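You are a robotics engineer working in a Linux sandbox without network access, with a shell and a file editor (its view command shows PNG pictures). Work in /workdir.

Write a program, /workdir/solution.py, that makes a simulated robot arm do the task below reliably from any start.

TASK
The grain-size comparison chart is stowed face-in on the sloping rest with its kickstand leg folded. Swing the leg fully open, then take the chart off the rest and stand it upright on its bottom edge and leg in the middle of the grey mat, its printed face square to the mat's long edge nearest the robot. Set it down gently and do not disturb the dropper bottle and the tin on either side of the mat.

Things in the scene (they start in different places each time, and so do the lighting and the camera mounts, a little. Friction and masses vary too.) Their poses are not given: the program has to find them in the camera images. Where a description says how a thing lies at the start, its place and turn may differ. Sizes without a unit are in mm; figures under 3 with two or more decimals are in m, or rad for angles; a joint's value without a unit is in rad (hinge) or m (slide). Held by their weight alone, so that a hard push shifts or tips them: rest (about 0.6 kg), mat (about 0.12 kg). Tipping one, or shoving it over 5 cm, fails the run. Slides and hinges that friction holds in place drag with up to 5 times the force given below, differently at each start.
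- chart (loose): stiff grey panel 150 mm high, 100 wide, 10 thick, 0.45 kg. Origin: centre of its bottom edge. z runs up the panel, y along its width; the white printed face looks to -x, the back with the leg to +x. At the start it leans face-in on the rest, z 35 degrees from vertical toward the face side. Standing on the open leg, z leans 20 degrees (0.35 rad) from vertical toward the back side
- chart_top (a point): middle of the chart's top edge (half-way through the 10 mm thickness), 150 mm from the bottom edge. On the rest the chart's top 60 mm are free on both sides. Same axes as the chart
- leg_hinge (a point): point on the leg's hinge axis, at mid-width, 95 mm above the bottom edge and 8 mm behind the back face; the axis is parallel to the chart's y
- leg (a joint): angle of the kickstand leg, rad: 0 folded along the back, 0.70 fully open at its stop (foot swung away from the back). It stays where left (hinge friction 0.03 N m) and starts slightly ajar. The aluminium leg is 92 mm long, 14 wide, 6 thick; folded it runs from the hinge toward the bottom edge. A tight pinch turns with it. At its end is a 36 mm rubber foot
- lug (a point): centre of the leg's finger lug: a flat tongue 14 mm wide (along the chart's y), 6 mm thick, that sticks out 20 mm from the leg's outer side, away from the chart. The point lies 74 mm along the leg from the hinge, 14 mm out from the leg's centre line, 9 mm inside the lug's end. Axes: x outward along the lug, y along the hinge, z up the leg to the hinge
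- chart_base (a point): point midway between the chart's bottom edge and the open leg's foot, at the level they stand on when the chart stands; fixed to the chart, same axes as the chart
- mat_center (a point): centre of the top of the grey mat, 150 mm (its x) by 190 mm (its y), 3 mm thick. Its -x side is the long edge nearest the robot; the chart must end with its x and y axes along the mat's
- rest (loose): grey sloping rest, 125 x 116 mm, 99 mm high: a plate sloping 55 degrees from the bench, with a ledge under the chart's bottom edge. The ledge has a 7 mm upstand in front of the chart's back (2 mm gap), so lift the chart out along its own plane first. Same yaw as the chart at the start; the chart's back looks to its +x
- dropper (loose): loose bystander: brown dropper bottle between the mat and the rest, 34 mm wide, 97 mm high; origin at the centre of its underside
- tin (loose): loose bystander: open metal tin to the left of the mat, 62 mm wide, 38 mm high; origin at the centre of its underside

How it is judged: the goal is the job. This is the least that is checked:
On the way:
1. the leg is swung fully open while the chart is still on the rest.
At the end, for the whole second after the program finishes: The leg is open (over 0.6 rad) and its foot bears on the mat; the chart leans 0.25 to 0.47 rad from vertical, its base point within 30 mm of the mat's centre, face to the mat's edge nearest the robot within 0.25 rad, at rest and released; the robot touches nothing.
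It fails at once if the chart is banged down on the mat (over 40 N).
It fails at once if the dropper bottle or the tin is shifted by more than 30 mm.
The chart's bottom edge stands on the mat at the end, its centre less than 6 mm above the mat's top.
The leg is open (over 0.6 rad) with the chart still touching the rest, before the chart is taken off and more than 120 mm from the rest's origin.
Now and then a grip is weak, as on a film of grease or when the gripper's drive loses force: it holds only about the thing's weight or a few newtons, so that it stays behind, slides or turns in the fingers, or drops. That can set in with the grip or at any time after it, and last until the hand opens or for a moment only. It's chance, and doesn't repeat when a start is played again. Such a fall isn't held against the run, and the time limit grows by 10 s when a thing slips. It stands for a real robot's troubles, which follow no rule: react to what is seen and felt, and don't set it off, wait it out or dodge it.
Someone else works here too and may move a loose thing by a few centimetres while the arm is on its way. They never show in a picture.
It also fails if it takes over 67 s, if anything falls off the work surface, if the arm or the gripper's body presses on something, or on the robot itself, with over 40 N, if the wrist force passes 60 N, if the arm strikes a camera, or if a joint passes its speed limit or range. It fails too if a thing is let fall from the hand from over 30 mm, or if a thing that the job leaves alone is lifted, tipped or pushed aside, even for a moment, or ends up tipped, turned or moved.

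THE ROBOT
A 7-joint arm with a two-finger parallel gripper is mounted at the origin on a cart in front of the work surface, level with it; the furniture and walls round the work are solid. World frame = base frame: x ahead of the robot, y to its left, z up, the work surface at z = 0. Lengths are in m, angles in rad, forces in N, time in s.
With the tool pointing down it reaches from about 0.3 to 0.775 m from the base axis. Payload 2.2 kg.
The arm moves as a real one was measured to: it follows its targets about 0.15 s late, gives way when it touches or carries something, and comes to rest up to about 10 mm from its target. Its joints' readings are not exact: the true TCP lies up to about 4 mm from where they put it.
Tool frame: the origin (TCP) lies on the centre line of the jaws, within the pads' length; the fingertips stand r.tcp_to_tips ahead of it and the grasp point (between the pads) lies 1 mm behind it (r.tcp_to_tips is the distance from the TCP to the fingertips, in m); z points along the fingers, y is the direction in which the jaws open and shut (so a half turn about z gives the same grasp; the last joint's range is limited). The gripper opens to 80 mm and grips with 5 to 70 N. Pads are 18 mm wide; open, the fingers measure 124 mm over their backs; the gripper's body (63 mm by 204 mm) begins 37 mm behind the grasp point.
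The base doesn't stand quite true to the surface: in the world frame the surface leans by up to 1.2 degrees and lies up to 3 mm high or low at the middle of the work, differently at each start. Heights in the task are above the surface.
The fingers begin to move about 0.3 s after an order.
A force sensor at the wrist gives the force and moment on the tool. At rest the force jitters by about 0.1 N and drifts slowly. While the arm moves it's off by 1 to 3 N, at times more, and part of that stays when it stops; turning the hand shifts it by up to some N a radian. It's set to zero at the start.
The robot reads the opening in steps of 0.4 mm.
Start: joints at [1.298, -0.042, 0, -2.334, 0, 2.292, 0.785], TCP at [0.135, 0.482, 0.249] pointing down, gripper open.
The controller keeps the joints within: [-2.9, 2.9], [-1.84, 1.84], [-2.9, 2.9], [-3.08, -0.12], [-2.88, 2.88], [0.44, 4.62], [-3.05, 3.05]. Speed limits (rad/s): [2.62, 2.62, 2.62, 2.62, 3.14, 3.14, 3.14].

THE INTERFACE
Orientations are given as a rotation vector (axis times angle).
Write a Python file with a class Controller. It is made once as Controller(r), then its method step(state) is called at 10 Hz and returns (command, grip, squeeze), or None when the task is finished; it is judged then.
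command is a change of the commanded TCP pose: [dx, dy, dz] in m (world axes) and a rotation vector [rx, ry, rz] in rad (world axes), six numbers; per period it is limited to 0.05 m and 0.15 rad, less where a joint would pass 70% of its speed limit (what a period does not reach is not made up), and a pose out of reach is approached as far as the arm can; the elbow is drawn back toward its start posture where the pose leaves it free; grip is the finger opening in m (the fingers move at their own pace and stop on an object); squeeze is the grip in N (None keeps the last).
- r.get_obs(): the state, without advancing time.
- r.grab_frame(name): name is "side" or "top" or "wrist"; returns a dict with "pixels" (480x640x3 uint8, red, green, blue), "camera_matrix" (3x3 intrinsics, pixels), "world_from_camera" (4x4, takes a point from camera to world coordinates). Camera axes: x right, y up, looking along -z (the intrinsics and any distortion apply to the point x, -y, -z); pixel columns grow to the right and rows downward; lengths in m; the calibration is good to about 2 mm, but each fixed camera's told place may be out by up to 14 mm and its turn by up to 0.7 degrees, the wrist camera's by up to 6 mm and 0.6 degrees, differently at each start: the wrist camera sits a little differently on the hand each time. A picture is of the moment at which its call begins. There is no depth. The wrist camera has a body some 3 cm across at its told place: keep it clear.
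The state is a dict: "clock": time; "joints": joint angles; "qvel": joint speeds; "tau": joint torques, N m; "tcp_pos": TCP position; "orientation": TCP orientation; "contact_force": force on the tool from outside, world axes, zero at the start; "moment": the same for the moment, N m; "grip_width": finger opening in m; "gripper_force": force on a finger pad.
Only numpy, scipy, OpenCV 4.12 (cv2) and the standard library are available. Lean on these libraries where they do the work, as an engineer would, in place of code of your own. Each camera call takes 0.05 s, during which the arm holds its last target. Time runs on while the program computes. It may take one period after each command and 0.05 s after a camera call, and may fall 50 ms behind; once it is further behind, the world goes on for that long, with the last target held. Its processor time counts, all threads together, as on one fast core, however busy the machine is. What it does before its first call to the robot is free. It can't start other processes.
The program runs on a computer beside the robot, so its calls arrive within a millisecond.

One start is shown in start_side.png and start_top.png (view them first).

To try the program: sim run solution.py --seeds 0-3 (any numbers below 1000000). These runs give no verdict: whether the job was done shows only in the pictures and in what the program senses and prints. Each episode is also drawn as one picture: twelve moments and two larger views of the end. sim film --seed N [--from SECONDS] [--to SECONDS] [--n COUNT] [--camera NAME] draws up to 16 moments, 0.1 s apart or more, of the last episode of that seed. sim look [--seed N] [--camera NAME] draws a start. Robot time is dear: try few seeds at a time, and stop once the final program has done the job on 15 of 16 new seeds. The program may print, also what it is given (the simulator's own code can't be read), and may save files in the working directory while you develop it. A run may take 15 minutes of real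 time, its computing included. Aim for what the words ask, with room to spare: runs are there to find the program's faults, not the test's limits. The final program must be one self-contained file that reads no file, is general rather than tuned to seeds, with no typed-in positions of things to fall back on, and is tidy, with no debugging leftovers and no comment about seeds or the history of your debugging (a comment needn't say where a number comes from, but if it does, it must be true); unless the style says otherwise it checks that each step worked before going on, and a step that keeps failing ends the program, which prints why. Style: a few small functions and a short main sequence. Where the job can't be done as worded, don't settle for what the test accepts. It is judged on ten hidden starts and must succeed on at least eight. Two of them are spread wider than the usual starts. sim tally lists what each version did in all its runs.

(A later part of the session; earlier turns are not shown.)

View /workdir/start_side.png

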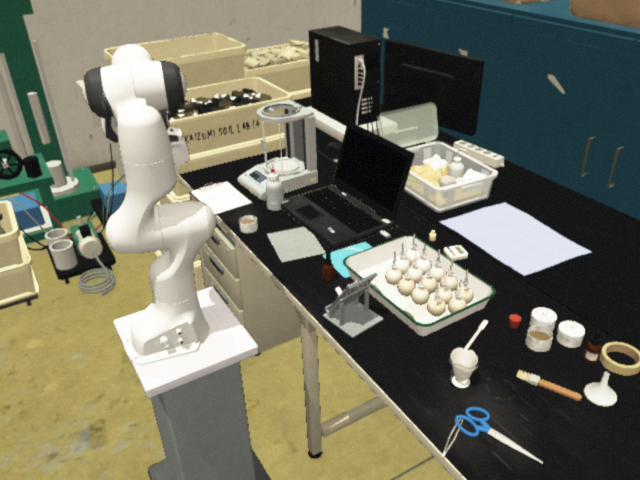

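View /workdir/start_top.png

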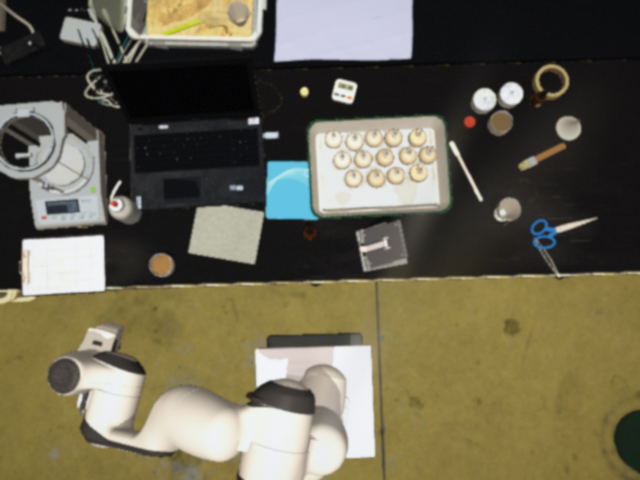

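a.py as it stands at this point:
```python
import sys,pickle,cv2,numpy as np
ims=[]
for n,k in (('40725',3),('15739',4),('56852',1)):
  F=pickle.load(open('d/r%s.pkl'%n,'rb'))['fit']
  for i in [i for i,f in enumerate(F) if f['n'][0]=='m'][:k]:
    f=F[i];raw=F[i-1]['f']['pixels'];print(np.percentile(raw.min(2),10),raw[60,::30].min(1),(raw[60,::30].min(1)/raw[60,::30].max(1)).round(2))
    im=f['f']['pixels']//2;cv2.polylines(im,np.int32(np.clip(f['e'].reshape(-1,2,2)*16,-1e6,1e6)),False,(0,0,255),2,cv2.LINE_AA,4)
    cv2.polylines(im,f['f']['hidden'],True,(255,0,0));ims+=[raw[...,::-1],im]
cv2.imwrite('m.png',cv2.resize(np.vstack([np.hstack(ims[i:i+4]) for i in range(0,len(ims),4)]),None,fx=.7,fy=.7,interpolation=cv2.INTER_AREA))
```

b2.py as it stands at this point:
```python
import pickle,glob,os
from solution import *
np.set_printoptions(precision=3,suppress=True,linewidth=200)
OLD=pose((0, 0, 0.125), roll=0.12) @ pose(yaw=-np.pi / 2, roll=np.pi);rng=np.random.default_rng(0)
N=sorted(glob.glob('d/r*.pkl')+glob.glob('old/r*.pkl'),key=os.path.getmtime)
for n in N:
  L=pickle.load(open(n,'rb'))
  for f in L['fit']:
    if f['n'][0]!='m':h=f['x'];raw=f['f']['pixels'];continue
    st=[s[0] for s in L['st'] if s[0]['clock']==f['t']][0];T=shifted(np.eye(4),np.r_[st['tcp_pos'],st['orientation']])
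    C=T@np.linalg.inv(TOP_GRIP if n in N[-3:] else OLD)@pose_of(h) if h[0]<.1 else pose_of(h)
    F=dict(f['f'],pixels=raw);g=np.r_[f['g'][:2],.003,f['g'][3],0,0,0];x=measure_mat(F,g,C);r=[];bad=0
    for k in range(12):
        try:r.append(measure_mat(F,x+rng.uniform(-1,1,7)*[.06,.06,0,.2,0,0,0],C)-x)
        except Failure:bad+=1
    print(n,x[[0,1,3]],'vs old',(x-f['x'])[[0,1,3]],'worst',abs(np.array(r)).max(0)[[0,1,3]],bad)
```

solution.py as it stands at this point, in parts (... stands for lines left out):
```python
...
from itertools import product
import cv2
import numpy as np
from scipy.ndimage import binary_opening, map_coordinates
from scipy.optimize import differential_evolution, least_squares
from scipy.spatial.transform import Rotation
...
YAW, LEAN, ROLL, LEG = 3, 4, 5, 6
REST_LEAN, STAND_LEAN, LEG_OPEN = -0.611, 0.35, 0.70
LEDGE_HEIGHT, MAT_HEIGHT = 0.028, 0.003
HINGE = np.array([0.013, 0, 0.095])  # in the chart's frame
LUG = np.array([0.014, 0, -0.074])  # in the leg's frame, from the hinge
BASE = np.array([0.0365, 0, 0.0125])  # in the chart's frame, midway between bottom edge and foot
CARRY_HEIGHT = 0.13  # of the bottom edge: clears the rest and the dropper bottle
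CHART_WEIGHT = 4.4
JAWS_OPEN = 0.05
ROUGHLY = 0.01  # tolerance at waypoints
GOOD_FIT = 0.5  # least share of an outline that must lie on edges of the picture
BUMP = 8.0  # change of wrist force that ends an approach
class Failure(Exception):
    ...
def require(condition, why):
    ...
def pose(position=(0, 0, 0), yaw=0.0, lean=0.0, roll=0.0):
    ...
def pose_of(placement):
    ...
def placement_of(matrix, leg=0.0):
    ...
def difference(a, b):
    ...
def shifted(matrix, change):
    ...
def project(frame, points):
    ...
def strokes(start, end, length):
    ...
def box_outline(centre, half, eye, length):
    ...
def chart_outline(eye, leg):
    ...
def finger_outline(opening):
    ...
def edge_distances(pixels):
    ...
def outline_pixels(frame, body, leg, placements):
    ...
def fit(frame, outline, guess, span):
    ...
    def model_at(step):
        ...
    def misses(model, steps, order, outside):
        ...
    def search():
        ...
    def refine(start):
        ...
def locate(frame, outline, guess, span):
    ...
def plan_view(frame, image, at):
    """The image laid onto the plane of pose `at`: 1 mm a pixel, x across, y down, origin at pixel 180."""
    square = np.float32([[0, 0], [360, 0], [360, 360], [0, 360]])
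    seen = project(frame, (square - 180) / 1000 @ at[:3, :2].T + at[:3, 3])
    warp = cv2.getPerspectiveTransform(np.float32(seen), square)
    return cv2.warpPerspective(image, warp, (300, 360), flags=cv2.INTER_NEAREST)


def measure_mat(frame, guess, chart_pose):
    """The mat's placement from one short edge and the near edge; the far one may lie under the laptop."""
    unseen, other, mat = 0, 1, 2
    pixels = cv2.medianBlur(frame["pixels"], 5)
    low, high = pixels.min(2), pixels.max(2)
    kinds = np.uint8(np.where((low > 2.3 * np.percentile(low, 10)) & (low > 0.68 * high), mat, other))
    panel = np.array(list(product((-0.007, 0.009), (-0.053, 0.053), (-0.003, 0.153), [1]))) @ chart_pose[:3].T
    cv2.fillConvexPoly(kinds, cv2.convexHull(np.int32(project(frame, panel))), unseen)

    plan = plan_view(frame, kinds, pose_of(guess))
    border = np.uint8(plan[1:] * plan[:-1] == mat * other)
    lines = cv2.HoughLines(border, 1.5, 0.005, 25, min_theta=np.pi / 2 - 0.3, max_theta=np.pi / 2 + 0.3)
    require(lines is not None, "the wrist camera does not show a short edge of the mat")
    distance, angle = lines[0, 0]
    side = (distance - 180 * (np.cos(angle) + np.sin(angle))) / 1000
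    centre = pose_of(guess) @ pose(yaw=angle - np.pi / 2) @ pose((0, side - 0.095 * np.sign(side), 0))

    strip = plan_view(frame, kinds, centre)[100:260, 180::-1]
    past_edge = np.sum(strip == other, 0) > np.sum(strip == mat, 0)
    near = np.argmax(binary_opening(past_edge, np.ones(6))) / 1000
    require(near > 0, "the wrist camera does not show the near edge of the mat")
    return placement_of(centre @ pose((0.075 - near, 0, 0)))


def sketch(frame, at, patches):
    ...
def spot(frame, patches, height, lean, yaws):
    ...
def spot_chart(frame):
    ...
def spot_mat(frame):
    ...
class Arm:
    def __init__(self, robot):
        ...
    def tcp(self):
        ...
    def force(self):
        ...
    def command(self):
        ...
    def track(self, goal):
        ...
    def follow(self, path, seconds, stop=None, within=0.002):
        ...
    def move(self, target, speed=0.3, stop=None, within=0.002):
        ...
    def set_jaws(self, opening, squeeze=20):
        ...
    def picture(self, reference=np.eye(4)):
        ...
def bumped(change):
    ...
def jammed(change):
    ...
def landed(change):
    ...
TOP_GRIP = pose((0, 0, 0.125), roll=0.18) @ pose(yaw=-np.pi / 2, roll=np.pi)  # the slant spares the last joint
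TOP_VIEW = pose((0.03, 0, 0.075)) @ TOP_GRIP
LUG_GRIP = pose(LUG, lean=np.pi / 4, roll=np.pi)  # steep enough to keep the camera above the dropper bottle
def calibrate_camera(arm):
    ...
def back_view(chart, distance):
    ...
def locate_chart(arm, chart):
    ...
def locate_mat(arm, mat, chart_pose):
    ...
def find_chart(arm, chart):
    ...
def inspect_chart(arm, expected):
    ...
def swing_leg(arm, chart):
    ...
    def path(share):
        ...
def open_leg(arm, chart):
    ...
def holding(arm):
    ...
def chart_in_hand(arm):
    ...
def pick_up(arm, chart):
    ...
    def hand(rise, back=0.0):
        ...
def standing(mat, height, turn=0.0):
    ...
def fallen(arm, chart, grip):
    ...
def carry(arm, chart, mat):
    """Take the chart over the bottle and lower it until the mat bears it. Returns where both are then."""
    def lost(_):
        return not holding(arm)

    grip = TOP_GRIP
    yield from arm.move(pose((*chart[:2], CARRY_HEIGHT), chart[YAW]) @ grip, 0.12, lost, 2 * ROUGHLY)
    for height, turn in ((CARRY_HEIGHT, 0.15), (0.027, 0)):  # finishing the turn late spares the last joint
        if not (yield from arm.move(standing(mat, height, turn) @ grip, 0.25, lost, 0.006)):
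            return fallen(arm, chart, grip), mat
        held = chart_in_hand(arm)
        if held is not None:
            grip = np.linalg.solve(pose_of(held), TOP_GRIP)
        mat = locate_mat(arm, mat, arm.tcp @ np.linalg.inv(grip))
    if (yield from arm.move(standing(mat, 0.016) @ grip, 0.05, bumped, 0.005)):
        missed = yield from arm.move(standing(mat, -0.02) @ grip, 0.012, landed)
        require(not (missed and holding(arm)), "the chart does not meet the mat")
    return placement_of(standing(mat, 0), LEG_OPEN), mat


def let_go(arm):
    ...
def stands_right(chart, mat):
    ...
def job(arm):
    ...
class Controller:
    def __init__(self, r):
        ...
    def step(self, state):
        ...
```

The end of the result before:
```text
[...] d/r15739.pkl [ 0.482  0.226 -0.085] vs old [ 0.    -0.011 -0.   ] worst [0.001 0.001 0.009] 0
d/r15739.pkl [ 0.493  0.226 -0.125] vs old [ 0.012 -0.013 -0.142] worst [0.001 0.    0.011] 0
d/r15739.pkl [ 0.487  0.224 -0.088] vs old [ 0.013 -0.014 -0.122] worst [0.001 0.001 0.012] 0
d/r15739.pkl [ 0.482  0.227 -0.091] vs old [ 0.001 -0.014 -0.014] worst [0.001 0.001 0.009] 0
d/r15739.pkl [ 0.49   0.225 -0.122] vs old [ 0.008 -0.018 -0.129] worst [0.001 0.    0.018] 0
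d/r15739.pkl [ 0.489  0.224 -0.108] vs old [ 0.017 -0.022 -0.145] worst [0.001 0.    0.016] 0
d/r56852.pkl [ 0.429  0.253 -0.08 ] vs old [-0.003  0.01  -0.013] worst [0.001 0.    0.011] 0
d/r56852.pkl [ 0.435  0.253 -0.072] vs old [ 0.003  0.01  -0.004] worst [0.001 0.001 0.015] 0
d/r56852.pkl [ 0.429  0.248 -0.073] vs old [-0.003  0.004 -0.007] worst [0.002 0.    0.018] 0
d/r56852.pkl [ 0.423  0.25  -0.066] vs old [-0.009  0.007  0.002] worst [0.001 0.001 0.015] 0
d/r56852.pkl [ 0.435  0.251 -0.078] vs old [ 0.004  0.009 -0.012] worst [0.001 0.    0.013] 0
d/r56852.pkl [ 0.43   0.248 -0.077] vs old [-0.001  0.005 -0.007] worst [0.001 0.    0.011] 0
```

```bash
cd /workdir; python3 - <<'E'
s=open('solution.py').read()
def rep(a,b):
    global s
    assert s.count(a)==1,a
    s=s.replace(a,b)
def between(a,b,new):
    global s
    i=s.index(a);j=s.index(b,i);s=s[:i]+new+s[j:]
between("    panel = np.array(list(product((-0.007","\n    plan = ",'''    for part in chart_cover(frame, chart_pose):
        cv2.fillConvexPoly(kinds, part, unseen)
''')
rep("def measure_mat",'''def chart_cover(frame, at):
    """Polygons that cover the panel, the open leg and its lug in the picture."""
    leg = at @ pose(HINGE, lean=-LEG_OPEN)
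    for part, *extent in ((at, (-0.007, 0.009), (-0.053, 0.053), (-0.003, 0.153)),
                          (leg, (-0.005, 0.005), (-0.009, 0.009), (-0.094, 0.005)),
                          (leg, (0, 0.025), (-0.009, 0.009), (-0.079, -0.069))):
        corners = np.array(list(product(*extent, [1]))) @ part[:3].T
        yield cv2.convexHull(np.int32(project(frame, corners)))


def measure_mat''')
rep("(0.027, 0)):","(0.042, 0)):")
rep("standing(mat, 0.016) @ grip, 0.05, bumped","standing(mat, 0.016) @ grip, 0.035, bumped")
open('solution.py','w').write(s)
E
python3 b2.py | awk -F'worst' '{print $2}' | sort | tail -4;python3 b2.py | awk -F'worst' '{print $2}' | sort -k3 | tail -4;  mv d/r*.pkl old/; cat solution.py; ./go 100-107 | grep -v -e spot -e drawn -e lamb
```

```text
 [0.003 0.001 0.051] 0
 [0.003 0.099 0.178] 0
 [0.004 0.052 0.111] 0
 [0.006 0.021 0.13 ] 0
 [0.003 0.001 0.051] 0
 [0.004 0.052 0.111] 0
 [0.006 0.021 0.13 ] 0
 [0.003 0.099 0.178] 0
"""Open the chart's kickstand leg on its rest, then stand the chart in the middle of the mat.

A thing's placement is the vector (x, y, z, yaw, lean, roll, leg angle); a pose is a 4x4 matrix.
The top camera finds things roughly; outline models fitted to wrist pictures locate them exactly.
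"""
from itertools import product

import cv2
import numpy as np
from scipy.ndimage import binary_opening, map_coordinates
from scipy.optimize import differential_evolution, least_squares
from scipy.spatial.transform import Rotation

cv2.setNumThreads(1)

YAW, LEAN, ROLL, LEG = 3, 4, 5, 6
REST_LEAN, STAND_LEAN, LEG_OPEN = -0.611, 0.35, 0.70
LEDGE_HEIGHT, MAT_HEIGHT = 0.028, 0.003
HINGE = np.array([0.013, 0, 0.095])  # in the chart's frame
LUG = np.array([0.014, 0, -0.074])  # in the leg's frame, from the hinge
BASE = np.array([0.0365, 0, 0.0125])  # in the chart's frame, midway between bottom edge and foot
CARRY_HEIGHT = 0.13  # of the bottom edge: clears the rest and the dropper bottle
CHART_WEIGHT = 4.4
JAWS_OPEN = 0.05
ROUGHLY = 0.01  # tolerance at waypoints
GOOD_FIT = 0.5  # least share of an outline that must lie on edges of the picture
BUMP = 8.0  # change of wrist force that ends an approach


class Failure(Exception):
    pass


def require(condition, why):
    if not condition:
        raise Failure(why)


# ---------------------------------------------------------------- geometry

def pose(position=(0, 0, 0), yaw=0.0, lean=0.0, roll=0.0):
    matrix = np.eye(4)
    matrix[:3, :3] = Rotation.from_euler("ZYX", [yaw, lean, roll]).as_matrix()
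    matrix[:3, 3] = position
    return matrix


def pose_of(placement):
    return pose(placement[:3], *placement[YAW:LEG])


def placement_of(matrix, leg=0.0):
    return np.r_[matrix[:3, 3], Rotation.from_matrix(matrix[:3, :3]).as_euler("ZYX"), leg]


def difference(a, b):
    """Shift and rotation vector, in world axes, that lead from pose b to pose a."""
    return np.r_[a[:3, 3] - b[:3, 3], Rotation.from_matrix(a[:3, :3] @ b[:3, :3].T).as_rotvec()]


def shifted(matrix, change):
    result = pose(matrix[:3, 3] + change[:3])
    result[:3, :3] = Rotation.from_rotvec(change[3:]).as_matrix() @ matrix[:3, :3]
    return result


def project(frame, points):
    camera = frame["world_from_camera"]
    rays = (points - camera[:3, 3]) @ (camera[:3, :3] * [1, -1, -1] @ frame["camera_matrix"].T)
    return rays[..., :2] / np.maximum(rays[..., 2:], 1e-3)


# ---------------------------------------------------------------- outline models
# An outline is an array of short strokes: stroke, end, coordinate.

def strokes(start, end, length):
    points = np.linspace(start, end, 2 + int(np.linalg.norm(np.subtract(end, start)) / length))
    return np.stack([points[:-1], points[1:]], 1)


def box_outline(centre, half, eye, length):
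    """The edges of a box that part a face seen from the eye from a hidden one."""
    edges = []
    for axis, side_a, side_b in product(range(3), (-1, 1), (-1, 1)):
        along, a, b = np.roll(np.eye(3), axis, 0) * [[1], [side_a], [side_b]]
        middle = centre + (a + b) * half
        if (a @ (eye - middle)) * (b @ (eye - middle)) < 0:
            edges.append(strokes(middle - along * half, middle + along * half, length))
    return np.concatenate(edges)


def chart_outline(eye, leg):
    """Strokes on the panel (rim, four rivets) and on the leg (bar, lug, foot)."""
    turn = np.linspace(0, 2 * np.pi, 7)
    ring = 0.0034 * np.c_[0 * turn, np.cos(turn), np.sin(turn)]
    rivet = np.stack([ring[:-1], ring[1:]], 1)
    panel = [rivet + (0.0055, y, z) for y, z in product((-0.041, 0.041), (0.010, 0.141))]
    rim = box_outline((0, 0, 0.075), (0.0047, 0.0497, 0.0747), eye, 0.010)
    panel.append(rim[rim[:, 0, 2] > 0.005])
    eye = (eye - HINGE) @ pose(lean=-leg)[:3, :3]
    stand = [box_outline((0, 0, -0.046), (0.003, 0.007, 0.042), eye, 0.006),
             box_outline((0.013, 0, -0.074), (0.010, 0.007, 0.003), eye, 0.005),
             box_outline((0, 0, -0.089), (0.003, 0.018, 0.003), eye, 0.008)]
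    return np.concatenate(panel), np.concatenate(stand)


def finger_outline(opening):
    """The camera's side of the fingertips: their ends, their backs and the seam behind each pad."""
    lines = [((0, 0.001, 0), (0, 0.0135, 0)), ((0, 0.0093, 0), (0, 0.0093, -0.009)),
             ((0, 0.0143, 0), (0, 0.0143, -0.009))]
    finger = np.concatenate([strokes(*line, 0.001) for line in lines]) + (0.0087, opening / 2, 0.007)
    return np.concatenate([finger, finger * (1, -1, 1)]), np.empty((0, 2, 3))


# ---------------------------------------------------------------- vision

def edge_distances(pixels):
    """For each of twelve edge directions, every pixel's distance to the nearest such edge."""
    level = cv2.GaussianBlur(np.log(pixels.astype(np.float32) + 25), (0, 0), 1.0)
    dx, dy = (1000 * cv2.Sobel(level, cv2.CV_32F, *order) for order in ((1, 0), (0, 1)))
    edges = cv2.Canny(dx.astype(np.int16), dy.astype(np.int16), 150, 300, L2gradient=True)
    rows, cols = np.nonzero(edges)
    gradient = dx[rows, cols] + 1j * dy[rows, cols]
    gradient = gradient[np.arange(len(rows)), abs(gradient).argmax(1)]
    maps = []
    for direction in np.arange(12) * np.pi / 12:
        alike = abs(np.cos(np.angle(gradient) - direction)) < 0.25
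        free = np.ones(pixels.shape[:2], np.uint8)
        free[rows[alike], cols[alike]] = 0
        maps.append(cv2.distanceTransform(free, cv2.DIST_L2, 3))
    return np.array(maps)


def outline_pixels(frame, body, leg, placements):
    """Where the strokes appear for each of many placements."""
    swing = Rotation.from_euler("y", -placements[:, LEG:]).as_matrix()
    leg = leg.reshape(-1, 3) @ swing.transpose(0, 2, 1) + HINGE
    local = np.concatenate([np.tile(body.reshape(-1, 3), (len(leg), 1, 1)), leg], 1)
    turn = Rotation.from_euler("ZYX", placements[:, YAW:LEG]).as_matrix()
    return project(frame, local @ turn.transpose(0, 2, 1) + placements[:, None, :3])


def fit(frame, outline, guess, span):
    """Best placement within guess +- span, and the share of its visible strokes that lie on edges."""
    maps = edge_distances(frame["pixels"])
    scale = np.diag(span)[np.array(span) > 0]

    def model_at(step):
        placement = guess + step @ scale
        return outline(np.linalg.solve(pose_of(placement), frame["world_from_camera"])[:3, 3], placement[LEG])

    def misses(model, steps, order, outside):
        ends = outline_pixels(frame, *model, guess + np.atleast_2d(steps) @ scale)
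        middle, along = (ends[:, ::2] + ends[:, 1::2]) / 2, ends[:, 1::2] - ends[:, ::2]
        direction = np.rint(np.arctan2(along[..., 1], along[..., 0]) * 12 / np.pi).astype(int) % 12
        return map_coordinates(maps, [direction, middle[..., 1], middle[..., 0]], order=order, cval=outside)

    def search():
        model = model_at(np.zeros(len(scale)))
        return differential_evolution(
            lambda steps: np.sqrt(1 + np.minimum(misses(model, steps.T, 0, 12), 25)).mean(1),
            [(-1, 1)] * len(scale), strategy="rand1bin", mutation=(0.3, 0.7), recombination=0.9,
            popsize=16, maxiter=70, vectorized=True, updating="deferred", polish=False).x

    def refine(start):
        model = model_at(start)
        best = least_squares(lambda step: np.r_[misses(model, step, 1, 3)[0], 2 * step], start,
                             loss="cauchy", f_scale=1.5, max_nfev=20).x
        gaps = misses(model, best, 1, -1)[0]
        visible = gaps[gaps >= 0]
        return guess + best @ scale, np.sum(visible < 2.5) / max(len(visible), 0.5 * len(gaps))

    fits = [refine(np.zeros(len(scale)))]
    for _ in range(4):  # until the two best answers agree
        fits = sorted(fits + [refine(search())], key=lambda answer: -answer[1])
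        if fits[0][1] > GOOD_FIT and np.linalg.norm(fits[0][0][:3] - fits[1][0][:3]) < 0.004:
            break
    return fits[0]


def locate(frame, outline, guess, span):
    """The fitted placement, or None if the picture does not bear it out."""
    placement, share = fit(frame, outline, guess, span)
    return placement if share > GOOD_FIT else None


def plan_view(frame, image, at):
    """The image laid onto the plane of pose `at`: 1 mm a pixel, x across, y down, origin at pixel 180."""
    square = np.float32([[0, 0], [360, 0], [360, 360], [0, 360]])
    seen = project(frame, (square - 180) / 1000 @ at[:3, :2].T + at[:3, 3])
    warp = cv2.getPerspectiveTransform(np.float32(seen), square)
    return cv2.warpPerspective(image, warp, (300, 360), flags=cv2.INTER_NEAREST)


def chart_cover(frame, at):
    """Polygons that cover the panel, the open leg and its lug in the picture."""
    leg = at @ pose(HINGE, lean=-LEG_OPEN)
    for part, *extent in ((at, (-0.007, 0.009), (-0.053, 0.053), (-0.003, 0.153)),
                          (leg, (-0.005, 0.005), (-0.009, 0.009), (-0.094, 0.005)),
                          (leg, (0, 0.025), (-0.009, 0.009), (-0.079, -0.069))):
        corners = np.array(list(product(*extent, [1]))) @ part[:3].T
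        yield cv2.convexHull(np.int32(project(frame, corners)))


def measure_mat(frame, guess, chart_pose):
    """The mat's placement from one short edge and the near edge; the far one may lie under the laptop."""
    unseen, other, mat = 0, 1, 2
    pixels = cv2.medianBlur(frame["pixels"], 5)
    low, high = pixels.min(2), pixels.max(2)
    kinds = np.uint8(np.where((low > 2.3 * np.percentile(low, 10)) & (low > 0.68 * high), mat, other))
    for part in chart_cover(frame, chart_pose):
        cv2.fillConvexPoly(kinds, part, unseen)

    plan = plan_view(frame, kinds, pose_of(guess))
    border = np.uint8(plan[1:] * plan[:-1] == mat * other)
    lines = cv2.HoughLines(border, 1.5, 0.005, 25, min_theta=np.pi / 2 - 0.3, max_theta=np.pi / 2 + 0.3)
    require(lines is not None, "the wrist camera does not show a short edge of the mat")
    distance, angle = lines[0, 0]
    side = (distance - 180 * (np.cos(angle) + np.sin(angle))) / 1000
    centre = pose_of(guess) @ pose(yaw=angle - np.pi / 2) @ pose((0, side - 0.095 * np.sign(side), 0))

    strip = plan_view(frame, kinds, centre)[100:260, 180::-1]
    past_edge = np.sum(strip == other, 0) > np.sum(strip == mat, 0)
    near = np.argmax(binary_opening(past_edge, np.ones(6))) / 1000
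    require(near > 0, "the wrist camera does not show the near edge of the mat")
    return placement_of(centre @ pose((0.075 - near, 0, 0)))


def sketch(frame, at, patches):
    """A small picture of flat patches (centre, two half sides, brightness) at pose `at` on a dark bench."""
    image = np.full((112, 112), 25, np.uint8)
    for centre, a, b, brightness in patches:
        corners = centre + np.array([[1, 1], [1, -1], [-1, -1], [-1, 1]]) @ [a, b]
        pixels = project(frame, corners @ at[:3, :3].T + at[:3, 3]) - project(frame, at[:3, 3]) + 56
        cv2.fillConvexPoly(image, np.int32(pixels * 16), brightness, cv2.LINE_AA, 4)
    mask = cv2.dilate(np.uint8(image > 25), np.ones((9, 9), np.uint8))
    return cv2.GaussianBlur(image, (0, 0), 1.2), mask


def spot(frame, patches, height, lean, yaws):
    """Rough placement of a grey thing anywhere within reach, by template matching in the top picture."""
    grey = frame["pixels"].min(2)
    bench = np.float32([[0.3, -0.55], [0.3, 0.55], [0.7, 0.55], [0.7, -0.55]])
    corners = np.float32(project(frame, np.c_[bench, np.full(4, height)]))
    (left, top), (right, bottom) = np.maximum(np.int32([corners.min(0) - 56, corners.max(0) + 56]), 0)
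    matches = []
    for yaw in yaws:
        image, mask = sketch(frame, pose((*bench.mean(0), height), yaw, lean), patches)
        scores = cv2.matchTemplate(grey[top:bottom, left:right], image, cv2.TM_CCOEFF_NORMED, mask=mask)
        _, score, _, place = cv2.minMaxLoc(np.nan_to_num(scores, posinf=0))
        matches.append((score, yaw, place))
    score, yaw, place = max(matches)
    require(score > 0.5, "the top camera does not show both the mat and the chart on its rest")
    pixel = np.float32([[place]]) + np.float32([left + 56, top + 56])
    position = cv2.perspectiveTransform(pixel, cv2.getPerspectiveTransform(corners, bench))[0, 0]
    return np.r_[position, height, yaw, lean, 0, 0]


def spot_chart(frame):
    rest = np.array([(-0.036, 0, -0.024), (0.0625, 0, 0), (0, 0.055, 0)]) @ pose(lean=REST_LEAN)[:3, :3]
    panel = (0.005, 0, 0.075), (0, 0.05, 0), (0, 0, 0.075)
    leg = (0.02, 0, 0.05), (0, 0.007, 0), (0, 0, 0.05)
    return spot(frame, [(*rest, 110), (*panel, 95), (*leg, 220)], LEDGE_HEIGHT, REST_LEAN,
                np.arange(-np.pi, np.pi, 0.15))


def spot_mat(frame):
    patch = (0, 0, 0), (0.075, 0, 0), (0, 0.095, 0), 180
    return spot(frame, [patch], MAT_HEIGHT, 0, np.arange(-1.5, 1.6, 0.15))


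# ---------------------------------------------------------------- the arm
# Everything that takes time is a generator that yields once per control period.

class Arm:
    def __init__(self, robot):
        self.robot, self.state = robot, robot.get_obs()
        self.goal = self.sent = self.tcp
        self.past_goals = [self.goal] * 3
        self.trim = np.zeros(6)
        self.jaws = JAWS_OPEN, 20
        self.camera_error = np.zeros(3)

    @property
    def tcp(self):
        return shifted(np.eye(4), np.r_[self.state["tcp_pos"], self.state["orientation"]])

    @property
    def force(self):
        return np.array(self.state["contact_force"])

    def command(self):
        self.past_goals = self.past_goals[1:] + [self.goal]
        previous, self.sent = self.sent, shifted(self.goal, self.trim)
        return difference(self.sent, previous), *self.jaws

    def track(self, goal):
        """One period toward the goal. When slow, trim away the error that the arm's lag does not explain."""
        error = np.mean([difference(past, self.tcp) for past in self.past_goals[:2]], 0)
        if np.linalg.norm(difference(goal, self.past_goals[0]) * np.repeat([1, 0.2], 3)) < 0.04:
            limit = np.repeat([0.02, 0.08], 3)
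            self.trim = np.clip(self.trim + 0.2 * error, -limit, limit)
        self.goal = goal
        yield

    def follow(self, path, seconds, stop=None, within=0.002):
        """Run smoothly along path(0..1) and settle. False if stop(change of force) ended it."""
        before = self.force
        shares = (1 - np.cos(np.linspace(0, np.pi, 3 + int(10 * seconds))[1:])) / 2
        for period, share in enumerate(np.r_[shares, np.ones(8)]):
            yield from self.track(path(share))
            if stop and stop(self.force - before):
                self.goal = self.past_goals[0]
                return False
            if period >= len(shares) and np.linalg.norm(difference(self.goal, self.tcp)[:3]) < within:
                break
        return True

    def move(self, target, speed=0.3, stop=None, within=0.002):
        start, change = self.goal, difference(target, self.goal)
< truncated lines 329-413 >
... LEG_OPEN + 0.04 - chart[LEG]
    pinch = np.linalg.solve(hinge, arm.tcp)

    def path(share):
        drift = difference(arm.tcp @ np.linalg.inv(pinch), hinge)[:3]
        return pose(-0.5 * drift) @ hinge @ pose((0, 0, -0.001), lean=-share * sweep) @ pinch

    yield from arm.follow(path, 0.5 + 4 * sweep, jammed, within=0.005)


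def open_leg(arm, chart):
    grip = pose_of(chart) @ pose(HINGE, lean=-chart[LEG]) @ LUG_GRIP
    above = grip @ pose((0.008, 0, -0.03))
    if (yield from arm.move(above, 0.13, bumped, ROUGHLY)) and (yield from arm.move(grip, 0.035, bumped)):
        if 0.011 < (yield from arm.set_jaws(0, 20)) < 0.017:
            yield from swing_leg(arm, chart)
        yield from arm.set_jaws(JAWS_OPEN)
    away = pose_of(chart)[:3, :3] @ (0.05, 0, 0.11)
    yield from arm.move(pose(away) @ arm.goal, within=ROUGHLY)


def holding(arm):
    return 0.007 < arm.state["grip_width"] < 0.014


def chart_in_hand(arm):
    """The chart's placement relative to a perfect grip, or None if it is not seen there."""
    span = [0.003, 0.035, 0.03, 0.02, 0.02, 0.25, 0.06]
    return locate(arm.picture(arm.tcp @ np.linalg.inv(TOP_GRIP)), chart_outline, np.r_[np.zeros(6), LEG_OPEN], span)


def pick_up(arm, chart):
    """Grip the top edge and lift along the chart's plane. True if the chart came along, else let go."""
    def hand(rise, back=0.0):
        return pose_of(chart) @ pose((back, 0, rise)) @ TOP_GRIP

    if (yield from arm.move(hand(0.05), 0.1, bumped, ROUGHLY)) and (yield from arm.move(hand(0), 0.05, bumped)):
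        empty = arm.force[2]
        yield from arm.set_jaws(0, 70)
        if holding(arm):
            yield from arm.move(hand(0.02), 0.03, within=0.004)
            held = chart_in_hand(arm)
            came = empty - arm.force[2] > 0.7 * CHART_WEIGHT if held is None else held[2] > -0.007
            if came and holding(arm):
                return True
            print("The chart slipped in the fingers; gripping again.")
            yield from arm.move(hand(0, -0.003), 0.02, landed)
        yield from arm.set_jaws(JAWS_OPEN)
    yield from arm.move(hand(0.05), 0.1, within=ROUGHLY)
    return False


def standing(mat, height, turn=0.0):
    """The chart's pose with its base over the mat's centre, leaning so that the bottom edge lands first."""
    return pose(mat[:3] + (0, 0, height), mat[YAW] + turn, STAND_LEAN - 0.02) @ pose(-BASE)


def fallen(arm, chart, grip):
    """Where the chart stands if it landed upright below the hand, or its old place if that is below."""
    print("The chart fell out of the hand.")
    x, y, _, yaw = placement_of(arm.tcp @ np.linalg.inv(grip))[:LEAN]
    if np.linalg.norm(chart[:2] - (x, y)) < 0.04:
        return chart
    return np.array([x, y, MAT_HEIGHT, yaw, STAND_LEAN, 0, LEG_OPEN])


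def carry(arm, chart, mat):
    """Take the chart over the bottle and lower it until the mat bears it. Returns where both are then."""
    def lost(_):
        return not holding(arm)

    grip = TOP_GRIP
    yield from arm.move(pose((*chart[:2], CARRY_HEIGHT), chart[YAW]) @ grip, 0.12, lost, 2 * ROUGHLY)
    for height, turn in ((CARRY_HEIGHT, 0.15), (0.042, 0)):  # finishing the turn late spares the last joint
        if not (yield from arm.move(standing(mat, height, turn) @ grip, 0.25, lost, 0.006)):
            return fallen(arm, chart, grip), mat
        held = chart_in_hand(arm)
        if held is not None:
            grip = np.linalg.solve(pose_of(held), TOP_GRIP)
        mat = locate_mat(arm, mat, arm.tcp @ np.linalg.inv(grip))
    if (yield from arm.move(standing(mat, 0.016) @ grip, 0.035, bumped, 0.005)):
        missed = yield from arm.move(standing(mat, -0.02) @ grip, 0.012, landed)
        require(not (missed and holding(arm)), "the chart does not meet the mat")
    return placement_of(standing(mat, 0), LEG_OPEN), mat


def let_go(arm):
    yield from arm.set_jaws(JAWS_OPEN)
    yield from arm.move(arm.goal @ pose((0, 0, -0.055)), 0.1, within=ROUGHLY)


def stands_right(chart, mat):
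    base = placement_of(np.linalg.solve(pose_of(mat), pose_of(chart) @ pose(BASE)))
    return np.linalg.norm(base[:3]) < 0.016 and abs(base[YAW]) < 0.1 and abs(base[LEAN] - STAND_LEAN) < 0.08


def job(arm):
    top = arm.robot.grab_frame("top")
    chart, mat = spot_chart(top), spot_mat(top)
    yield from arm.move(back_view(chart, 0.32))
    calibrate_camera(arm)

    for _ in range(3):
        chart = yield from find_chart(arm, chart)
        yield from open_leg(arm, chart)
        chart = yield from inspect_chart(arm, chart)
        if chart[LEG] > LEG_OPEN - 0.04:
            break
    else:
        raise Failure("the leg does not open")

    for _ in range(4):
        if (yield from pick_up(arm, chart)):
            chart, mat = yield from carry(arm, chart, mat)
            yield from let_go(arm)
        chart = yield from inspect_chart(arm, chart)
        require(chart[LEG] > LEG_OPEN - 0.1, "the leg has folded again")
        if chart[LEAN] > 0 and np.linalg.norm(chart[:2] - mat[:2]) < 0.1:
            yield from arm.move(arm.goal @ pose((0.03, 0.03, -0.05)))
            mat = locate_mat(arm, np.r_[mat[:2], chart[2], mat[YAW:]], pose_of(chart))
            if stands_right(chart, mat):
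                print("Done: the chart stands on the mat.")
                return
    raise Failure("the chart could not be stood in the middle of the mat")


class Controller:
    def __init__(self, r):
        self.arm = Arm(r)
        self.job = job(self.arm)

    def step(self, state):
        self.arm.state = state
        try:
            next(self.job)
        except StopIteration:
            return None
        except Failure as why:
            print("Stopped:", why)
            return None
        return self.arm.command()
seed 100: ran (35.73 s, 2.63 s of it while the program computed)
  peaks (forces smoothed over 0.04 s; joint_speed as a share of its limit): {'wrist_N': 6.77, 'joint_speed': 0.54}
  printed:
      4.5 fit chart [ 419.2 -198.1   27.5] [ 1.845 -0.622  0.012  0.1  ] q 0.94
      5.9 fit chart [ 419.3 -198.5   26.3] [ 1.845 -0.628  0.011  0.106] q 0.90
     17.2 fit chart [ 419.9 -198.6   29.1] [ 1.828 -0.623  0.009  0.691] q 0.75
     21.8 fit chart [-0.3 -1.1  0.9] [0.012 0.004 0.004 0.686] q 0.73
     25.6 fit chart [ 0.4  0.3 -1.5] [-0.001 -0.006 -0.006  0.693] q 0.72
     25.6 mat [442.5 249.2   3. ] [0.015] chart base on mat [-0.007 -0.03   0.128  0.281  0.299]
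     26.9 fit chart [-0.2  0.3  0.7] [-0.     0.006  0.011  0.692] q 0.66
     26.9 mat [443.4 249.9   3. ] [0.07] chart base on mat [-0.007 -0.004  0.046 -0.042  0.378]
     29.9 stopped [-0.378  1.323 -0.523] [0.445 0.25  0.123]
     32.5 fit chart [403.4 248.5   3. ] [0.077 0.358 0.005 0.699] q 0.64
     34.4 mat [442.4 250.6   3. ] [0.08] chart base on mat [-0.     0.001 -0.001 -0.003  0.358]
    Done: the chart stands on the mat.
    log 05262
seed 101: ran (38.53 s, 2.33 s of it while the program computed)
  peaks (forces smoothed over 0.04 s; joint_speed as a share of its limit): {'wrist_N': 6.18, 'joint_speed': 0.43}
  printed:
      6.0 fit chart [ 430.4 -366.7   24.5] [ 1.565 -0.613 -0.012  0.099] q 0.97
      7.8 fit chart [ 430.9 -365.4   27.4] [ 1.587 -0.608 -0.028  0.09 ] q 0.90
     19.1 fit chart [ 430.5 -362.6   29.6] [ 1.591 -0.622 -0.033  0.701] q 0.72
     23.3 fit chart [-0.7 -0.3 -1.4] [-0.001  0.002 -0.004  0.702] q 0.68
     27.9 fit chart [-1.   0.2 -0.8] [-0.003  0.007  0.001  0.704] q 0.69
     27.9 mat [442.  311.3   3. ] [0.235] chart base on mat [-0.006 -0.013  0.129  0.051  0.325]
     29.2 fit chart [-1.1 -0.2  0.5] [0.002 0.013 0.009 0.701] q 0.58
     29.2 mat [442.6 308.8   3. ] [0.24] chart base on mat [-0.004  0.002  0.044  0.004  0.369]
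     32.6 stopped [ 1.292 -2.446 -0.068] [0.444 0.311 0.117]
     35.3 fit chart [406.1 299.   -1.4] [ 0.251  0.324 -0.005  0.686] q 0.62
     37.2 mat [439.4 313.5  -1.4] [0.225] chart base on mat [ 0.003 -0.006  0.     0.026  0.324]
    Done: the chart stands on the mat.
    log 88178
seed 102: ran (36.55 s, 2.85 s of it while the program computed)
  peaks (forces smoothed over 0.04 s; joint_speed as a share of its limit): {'wrist_N': 7.12, 'joint_speed': 0.55}; upsets: ['mat was moved 26 mm at 25.5 s']
  printed:
      4.8 fit chart [ 415.8 -284.8   22.2] [ 1.614 -0.629 -0.012  0.131] q 0.90
      6.3 fit chart [ 415.5 -284.2   23. ] [ 1.607 -0.641 -0.01   0.142] q 0.88
     17.4 fit chart [ 416.1 -282.7   23.9] [ 1.608 -0.638 -0.026  0.693] q 0.78
     22.0 fit chart [-0.5  2.2 -1.6] [0.001 0.002 0.013 0.695] q 0.72
     26.4 fit chart [-0.7  2.8 -2.5] [-0.012  0.003  0.006  0.712] q 0.66
     26.4 mat [433.6 259.4   3. ] [-0.265] chart base on mat [0.039 0.009 0.128 0.08  0.335]
     27.7 fit chart [-0.5  2.2 -2. ] [-0.002  0.001  0.009  0.706] q 0.69
     27.7 mat [435.7 259.5   3. ] [-0.275] chart base on mat [-0.002  0.001  0.042  0.013  0.341]
     30.6 stopped [-0.118 -0.647 -1.696] [0.438 0.258 0.124]
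     33.3 fit chart [397.7 272.4   4.6] [-0.261  0.355  0.026  0.708] q 0.62
     35.2 mat [434.6 259.3   4.6] [-0.275] chart base on mat [-0.001  0.003 -0.001  0.014  0.355]
    Done: the chart stands on the mat.
    log 85111
seed 103: ran (36.64 s, 2.74 s of it while the program computed)
  peaks (forces smoothed over 0.04 s; joint_speed as a share of its limit): {'wrist_N': 7.03, 'joint_speed': 0.52}; upsets: ['mat was moved 18 mm at 25.2 s']
  printed:
      4.5 fit chart [ 418.8 -244.2   24. ] [ 1.505 -0.617 -0.014  0.057] q 0.96
      6.1 fit chart [ 418.2 -244.    23. ] [ 1.496 -0.626 -0.005  0.064] q 0.92
     17.7 fit chart [ 419.2 -240.3   26.1] [ 1.506 -0.615 -0.022  0.681] q 0.73
     22.1 fit chart [-0.4  0.4 -2.5] [-0.002 -0.002 -0.002  0.691] q 0.67
     26.2 fit chart [ 0.1 -0.7 -1.5] [ 0.     0.    -0.001  0.692] q 0.70
     26.2 mat [435.4 123.9   3. ] [-0.13] chart base on mat [-0.005  0.036  0.128  0.111  0.321]
     27.5 fit chart [ 0.1 -0.4 -1.3] [ 0.001 -0.001  0.002  0.687] q 0.70
     27.5 mat [437.3 123.2   3. ] [-0.13] chart base on mat [-0.006  0.001  0.043 -0.012  0.358]
     30.7 stopped [-1.948 -0.464  0.78 ] [0.44  0.124 0.121]
     33.4 fit chart [398.4 130.1   0.6] [-0.127  0.333  0.008  0.693] q 0.76
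     35.3 mat [434.5 124.9   0.6] [-0.125] chart base on mat [ 0.002  0.    -0.    -0.002  0.333]
    Done: the chart stands on the mat.
    log 88484
seed 104: ran (37.05 s, 2.65 s of it while the program computed)
  peaks (forces smoothed over 0.04 s; joint_speed as a share of its limit): {'wrist_N': 8.04, 'joint_speed': 0.54}
  printed:
      4.6 fit chart [ 419.9 -267.3   21.3] [ 1.47  -0.631 -0.004  0.121] q 0.96
      6.8 fit chart [ 419.6 -266.2   23.9] [ 1.472 -0.641 -0.006  0.12 ] q 0.95
     18.0 fit chart [ 420.2 -265.3   25.9] [ 1.476 -0.639 -0.009  0.686] q 0.71
     22.6 fit chart [-0.2  1.7 -1. ] [ 0.001 -0.003 -0.003  0.689] q 0.57
     26.8 fit chart [-0.9  2.3 -1.2] [-0.012  0.006 -0.001  0.711] q 0.68
     26.8 mat [449.9 209.1   3. ] [-0.305] chart base on mat [-0.02  -0.008  0.129  0.122  0.338]
     28.1 fit chart [-0.4  1.5 -1. ] [ 0.001 -0.002 -0.002  0.704] q 0.65
     28.1 mat [450.7 208.4   3. ] [-0.305] chart base on mat [-0.001  0.002  0.042  0.026  0.334]
     31.1 stopped [-1.436 -0.089 -0.801] [0.453 0.206 0.124]
     33.8 fit chart [413.1 221.2   5. ] [-0.31   0.36   0.007  0.706] q 0.75
     35.7 mat [450.4 207.4   5. ] [-0.305] chart base on mat [-0.001  0.002 -0.001 -0.005  0.36 ]
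    Done: the chart stands on the mat.
    log 22995
seed 105: ran (36.07 s, 2.67 s of it while the program computed)
  peaks (forces smoothed over 0.04 s; joint_speed as a share of its limit): {'wrist_N': 7.49, 'joint_speed': 0.57}; upsets: ['mat was moved 29 mm at 26.2 s']
  printed:
      4.2 fit chart [ 419.4 -124.    30.4] [ 1.47  -0.615  0.013  0.141] q 0.92
      5.5 fit chart [ 419.1 -124.1   30.6] [ 1.466 -0.618  0.017  0.161] q 0.92
     16.6 fit chart [ 417.9 -120.6   31.1] [ 1.48  -0.615 -0.001  0.696] q 0.73
     21.6 fit chart [-0.  -1.3  0.6] [0.02  0.002 0.003 0.69 ] q 0.75
     25.5 fit chart [ 0.2  0.8 -1.6] [-0.004 -0.003  0.002  0.708] q 0.69
     25.5 mat [462.4 272.5   3. ] [0.045] chart base on mat [0.02  0.011 0.128 0.079 0.318]
     26.7 fit chart [ 0.8  0.6 -1.4] [-0.005 -0.007  0.002  0.699] q 0.69
     26.7 mat [483.6 293.    3. ] [0.04] chart base on mat [-0.027 -0.021  0.044 -0.006  0.362]
     30.2 stopped [ 1.175 -3.101 -0.943] [0.485 0.292 0.124]
     32.9 fit chart [441.9 290.7   5. ] [0.047 0.349 0.007 0.707] q 0.75
     34.7 mat [483.7 290.4   5. ] [0.045] chart base on mat [-0.003  0.002 -0.001  0.002  0.349]
    Done: the chart stands on the mat.
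    log 37979
seed 106: ran (35.94 s, 2.94 s of it while the program computed)
  peaks (forces smoothed over 0.04 s; joint_speed as a share of its limit): {'wrist_N': 4.95, 'joint_speed': 0.45}
  printed:
      4.7 fit chart [ 445.7 -264.8   23.1] [ 1.392 -0.626  0.002  0.148] q 0.98
      6.1 fit chart [ 446.6 -264.6   23.7] [ 1.396 -0.639 -0.001  0.148] q 0.94
     17.2 fit chart [ 447.5 -262.9   25.7] [ 1.391 -0.63  -0.014  0.698] q 0.64
     21.6 fit chart [-0.2 -0.   0.4] [-0.     0.004  0.001  0.705] q 0.59
     25.9 fit chart [ 0.7 -0.1  1.2] [ 0.005 -0.002  0.009  0.69 ] q 0.70
     25.9 mat [441.7 271.5   3. ] [0.04] chart base on mat [ 0.    -0.022  0.131  0.245  0.324]
     27.2 fit chart [ 0.7 -0.4  1.1] [ 0.005 -0.002  0.007  0.691] q 0.72
     27.2 mat [441.1 268.4   3. ] [0.115] chart base on mat [-0.004  0.003  0.043 -0.055  0.362]
     30.0 stopped [ 0.526 -2.234 -0.191] [0.442 0.27  0.126]
     32.7 fit chart [402.1 265.6   5.5] [0.129 0.324 0.016 0.697] q 0.60
     34.6 mat [444.2 267.    5.5] [0.1] chart base on mat [-0.003  0.004  0.     0.029  0.324]
    Done: the chart stands on the mat.
    log 26746
seed 107: ran (36.69 s, 2.99 s of it while the program computed)
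  peaks (forces smoothed over 0.04 s; joint_speed as a share of its limit): {'wrist_N': 6.21, 'joint_speed': 0.55}
  printed:
      4.7 fit chart [ 419.4 -231.8   28.3] [ 1.425 -0.609  0.009  0.084] q 0.96
      6.0 fit chart [ 419.3 -233.1   26.9] [ 1.407 -0.622  0.024  0.087] q 0.93
     17.4 fit chart [ 421.6 -230.3   29.7] [ 1.41  -0.613 -0.007  0.693] q 0.74
     22.2 fit chart [ 0.4 -1.4  0.2] [ 0.017 -0.001  0.001  0.686] q 0.75
     26.3 fit chart [ 0.6  0.4 -2. ] [-0.002 -0.007 -0.003  0.704] q 0.73
     26.3 mat [441.  245.2   3. ] [-0.25] chart base on mat [ 0.001 -0.023  0.128  0.077  0.325]
     27.5 fit chart [ 0.6 -1.5  0.6] [ 0.016 -0.002  0.002  0.69 ] q 0.74
     27.5 mat [441.8 244.5   3. ] [-0.25] chart base on mat [-0.     0.001  0.044  0.03   0.345]
     30.6 stopped [-0.522  0.384  0.398] [0.444 0.246 0.121]
     33.3 fit chart [404.6 257.4  -0.2] [-0.274  0.341 -0.007  0.705] q 0.68
     35.3 mat [440.4 246.9  -0.2] [-0.25] chart base on mat [ 0.001  0.    -0.    -0.024  0.341]
    Done: the chart stands on the mat.
    log 38326
8 run
```

```bash
cd /workdir; cat > b3.py <<'E'
import pickle,glob,os
from solution import *
np.set_printoptions(precision=3,suppress=True,linewidth=200)
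OLD=pose((0, 0, 0.125), roll=0.12) @ pose(yaw=-np.pi / 2, roll=np.pi);rng=np.random.default_rng(0);tot=0
for n in sorted(glob.glob('d/r*.pkl')+glob.glob('old/r*.pkl'),key=os.path.getmtime):
  L=pickle.load(open(n,'rb'))
  for f in L['fit']:
    if f['n'][0]!='m':h=f['x'];raw=f['f']['pixels'];continue
    st=[s[0] for s in L['st'] if s[0]['clock']==f['t']][0];T=shifted(np.eye(4),np.r_[st['tcp_pos'],st['orientation']])
    C=T@np.linalg.inv(TOP_GRIP if n[5:10] in '40725 15739 56852' else OLD)@pose_of(h) if h[0]<.1 else pose_of(h)
    F=dict(f['f'],pixels=raw)
    if 'c' in f:F,C=f['f'],f['c']
    g=np.r_[f['g'][:2],.003,f['g'][3],0,0,0];x=measure_mat(F,g,C)
    for k in range(20):
        d=rng.uniform(-1,1,7)*[.06,.06,0,.2,0,0,0];tot+=1
        try:e=(measure_mat(F,x+d,C)-x)[[0,1,3]]
        except Failure as w:print(n,f['t'],d,w);continue
        if (abs(e)>[.01,.01,.08]).any():print(n,round(f['t'],1),d[[0,1,3]],e)
print(tot)
E
python3 b3.py
for s in $(seq 200 229); do sim look --seed $s --camera top; done | awk '{print $2}' > looks.txt
cat > b4.py <<'E'
import pickle,glob,solution as S,numpy as np,cv2
exec(open('solution.py').read().replace("    require(score > 0.5","    print('%.2f/%.2f'%(score,max([m[0] for m in matches if np.hypot(*np.subtract(m[2],place))>25 or abs(m[1]-yaw)>.7])),end=' ')\n    require(score > 0.5"))
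f=pickle.load(open(glob.glob('d/start*')[0],'rb'))['top']
for n in open('looks.txt').read().split():
    f['pixels']=cv2.imread(n)[...,::-1];print(spot_chart(f)[[0,1,3]].round(2),spot_mat(f)[[0,1,3]].round(2))
E
python3 b4.py
```

```text
old/r45077.pkl 28.025 [ 0.056 -0.058  0.     0.192  0.    -0.     0.   ] the wrist camera does not show a short edge of the mat
old/r29291.pkl 25.6 [ 0.    0.03 -0.01] [-0.003  0.005 -0.17 ]
old/r29291.pkl 25.6 [ 0.032  0.008 -0.043] [ 0.006 -0.021  0.122]
old/r29291.pkl 25.6 [-0.009  0.01   0.174] [ 0.006 -0.021  0.129]
old/r29291.pkl 25.6 [ 0.06  -0.018 -0.043] [ 0.005 -0.021  0.122]
old/r29291.pkl 25.6 [ 0.048 -0.05  -0.069] [ 0.006 -0.021  0.126]
old/r29291.pkl 25.6 [0.035 0.007 0.023] [ 0.005 -0.021  0.128]
old/r29291.pkl 25.6 [ 0.018  0.013 -0.101] [-0.001  0.007 -0.146]
old/r29291.pkl 25.6 [ 0.051 -0.042  0.078] [ 0.006 -0.021  0.128]
old/r29291.pkl 25.6 [ 0.048 -0.019  0.129] [ 0.006 -0.021  0.119]
old/r29291.pkl 25.6 [ 0.039 -0.013  0.13 ] [ 0.006 -0.021  0.125]
old/r29291.pkl 25.6 [ 0.023  0.05  -0.128] [-0.002  0.007 -0.153]
old/r29291.pkl 25.6 [0.009 0.058 0.111] [ 0.006 -0.02   0.126]
old/r68256.pkl 26.25 [-0.059  0.059  0.    -0.102 -0.     0.     0.   ] the wrist camera does not show the near edge of the mat
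d/r05262.pkl 25.6 [-0.047 -0.011 -0.17 ] [ 0.001 -0.015  0.025]
1500
0.85/0.69 0.96/0.62 [ 0.35 -0.15  1.51] [ 0.39  0.11 -0.15]
0.84/0.71 0.95/0.60 [ 0.37 -0.16  1.51] [ 0.38  0.2  -0.  ]
0.87/0.68 0.95/0.61 [ 0.38 -0.16  1.51] [ 0.41  0.24 -0.15]
0.81/0.70 0.89/0.60 [ 0.38 -0.29  1.51] [ 0.42  0.26 -0.3 ]
0.84/0.74 0.92/0.60 [ 0.38 -0.18  1.51] [ 0.42  0.33 -0.15]
0.76/0.64 0.95/0.60 [ 0.43 -0.39  1.06] [ 0.44  0.21 -0.3 ]
0.81/0.65 0.94/0.61 [ 0.39 -0.13  1.36] [0.4  0.28 0.15]
0.73/0.63 0.94/0.60 [ 0.38 -0.31  1.51] [ 0.4   0.15 -0.15]
0.83/0.73 0.95/0.61 [ 0.39 -0.22  1.66] [ 0.43  0.24 -0.  ]
0.81/0.65 0.96/0.63 [ 0.36 -0.22  1.36] [ 0.41  0.23 -0.15]
0.86/0.73 0.99/0.61 [ 0.39 -0.21  1.66] [ 0.42  0.26 -0.15]
0.83/0.69 0.98/0.63 [ 0.38 -0.23  1.36] [ 0.43  0.25 -0.  ]
0.79/0.64 0.95/0.59 [ 0.39 -0.17  1.66] [ 0.45  0.2  -0.3 ]
0.83/0.69 0.93/0.61 [ 0.38 -0.15  1.51] [0.46 0.23 0.15]
0.76/0.65 0.97/0.60 [ 0.37 -0.29  1.36] [ 0.38  0.22 -0.  ]
0.76/0.69 0.99/0.60 [ 0.41 -0.38  1.81] [ 0.43  0.27 -0.15]
0.78/0.68 0.97/0.60 [ 0.39 -0.26  1.66] [ 0.43  0.19 -0.15]
0.87/0.68 0.97/0.61 [ 0.42 -0.24  1.21] [0.45 0.26 0.3 ]
0.90/0.74 0.94/0.63 [ 0.41 -0.2   1.51] [0.41 0.22 0.15]
0.80/0.68 0.97/0.61 [ 0.4  -0.31  1.51] [ 0.41  0.18 -0.  ]
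0.81/0.66 0.93/0.62 [ 0.37 -0.24  1.66] [ 0.44  0.23 -0.15]
0.81/0.67 0.96/0.61 [ 0.38 -0.28  1.66] [ 0.39  0.18 -0.15]
0.84/0.71 0.96/0.62 [ 0.37 -0.26  1.66] [ 0.4   0.28 -0.15]
0.80/0.65 0.96/0.60 [ 0.38 -0.16  1.51] [ 0.4   0.22 -0.15]
0.85/0.68 0.92/0.61 [ 0.36 -0.22  1.66] [ 0.39  0.13 -0.3 ]
0.81/0.67 0.97/0.61 [ 0.36 -0.32  1.81] [ 0.43  0.25 -0.  ]
0.83/0.72 0.95/0.59 [ 0.39 -0.24  1.66] [ 0.43  0.32 -0.15]
0.81/0.69 0.95/0.63 [ 0.37 -0.32  1.96] [ 0.39  0.22 -0.3 ]
0.76/0.66 0.98/0.59 [ 0.37 -0.35  1.51] [ 0.43  0.22 -0.  ]
0.73/0.64 0.96/0.60 [ 0.38 -0.33  1.51] [ 0.41  0.2  -0.15]
```

```bash
cd /workdir; cat > a.py <<'E'
import pickle,glob,cv2,numpy as np
ims=[]
for n in ['old/r29291.pkl','d/r05262.pkl','d/r26746.pkl','old/r51571.pkl']:
    f=[f for f in pickle.load(open(n,'rb'))['fit'] if f['n'][0]=='m'][0]
    p=cv2.medianBlur(f['f']['pixels'],5);low,high=p.min(2),p.max(2);print(np.percentile(low,10),low[200:340:8,290],low[200:340:8,130])
    k=np.uint8((low > 2.3 * np.percentile(low, 10)) & (low > 0.68 * high))*255
    ims.append(np.vstack([p[...,::-1],cv2.cvtColor(k,cv2.COLOR_GRAY2BGR)]))
cv2.imwrite('m.png',cv2.resize(np.hstack(ims),None,fx=.7,fy=.7))
E
python3 a.py
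```

View /workdir/m.png

```text
30.0 [162 160 163 169 237 234 235  46 144 145 162 160 157 157 152  39  39  40] [214 221 223 214 239 240 238 237 237 236  32  32  37  32  32  33  31  34]
32.0 [199 201 201 199 201 193 199 200 195 193 200 197 122 120 126 122 122 119] [164 170 169 179 172 178 203 203 201 201 198 201 197  46  43  40  39  36]
30.0 [215 215 209 219 219 208 208 202 121  92 149 150 152 149 150 148 147 159] [211 214 210 206 204 202 206 198 203  59  50  45  40  37  35  32  31  32]
35.0 [212 208 209 211 225 222 219  62  60  57  54 129 127 139 137 136 134 137] [47 46 45 43 42 41 40 40 39 38 38 37 36 35 34 33 21 23]
```

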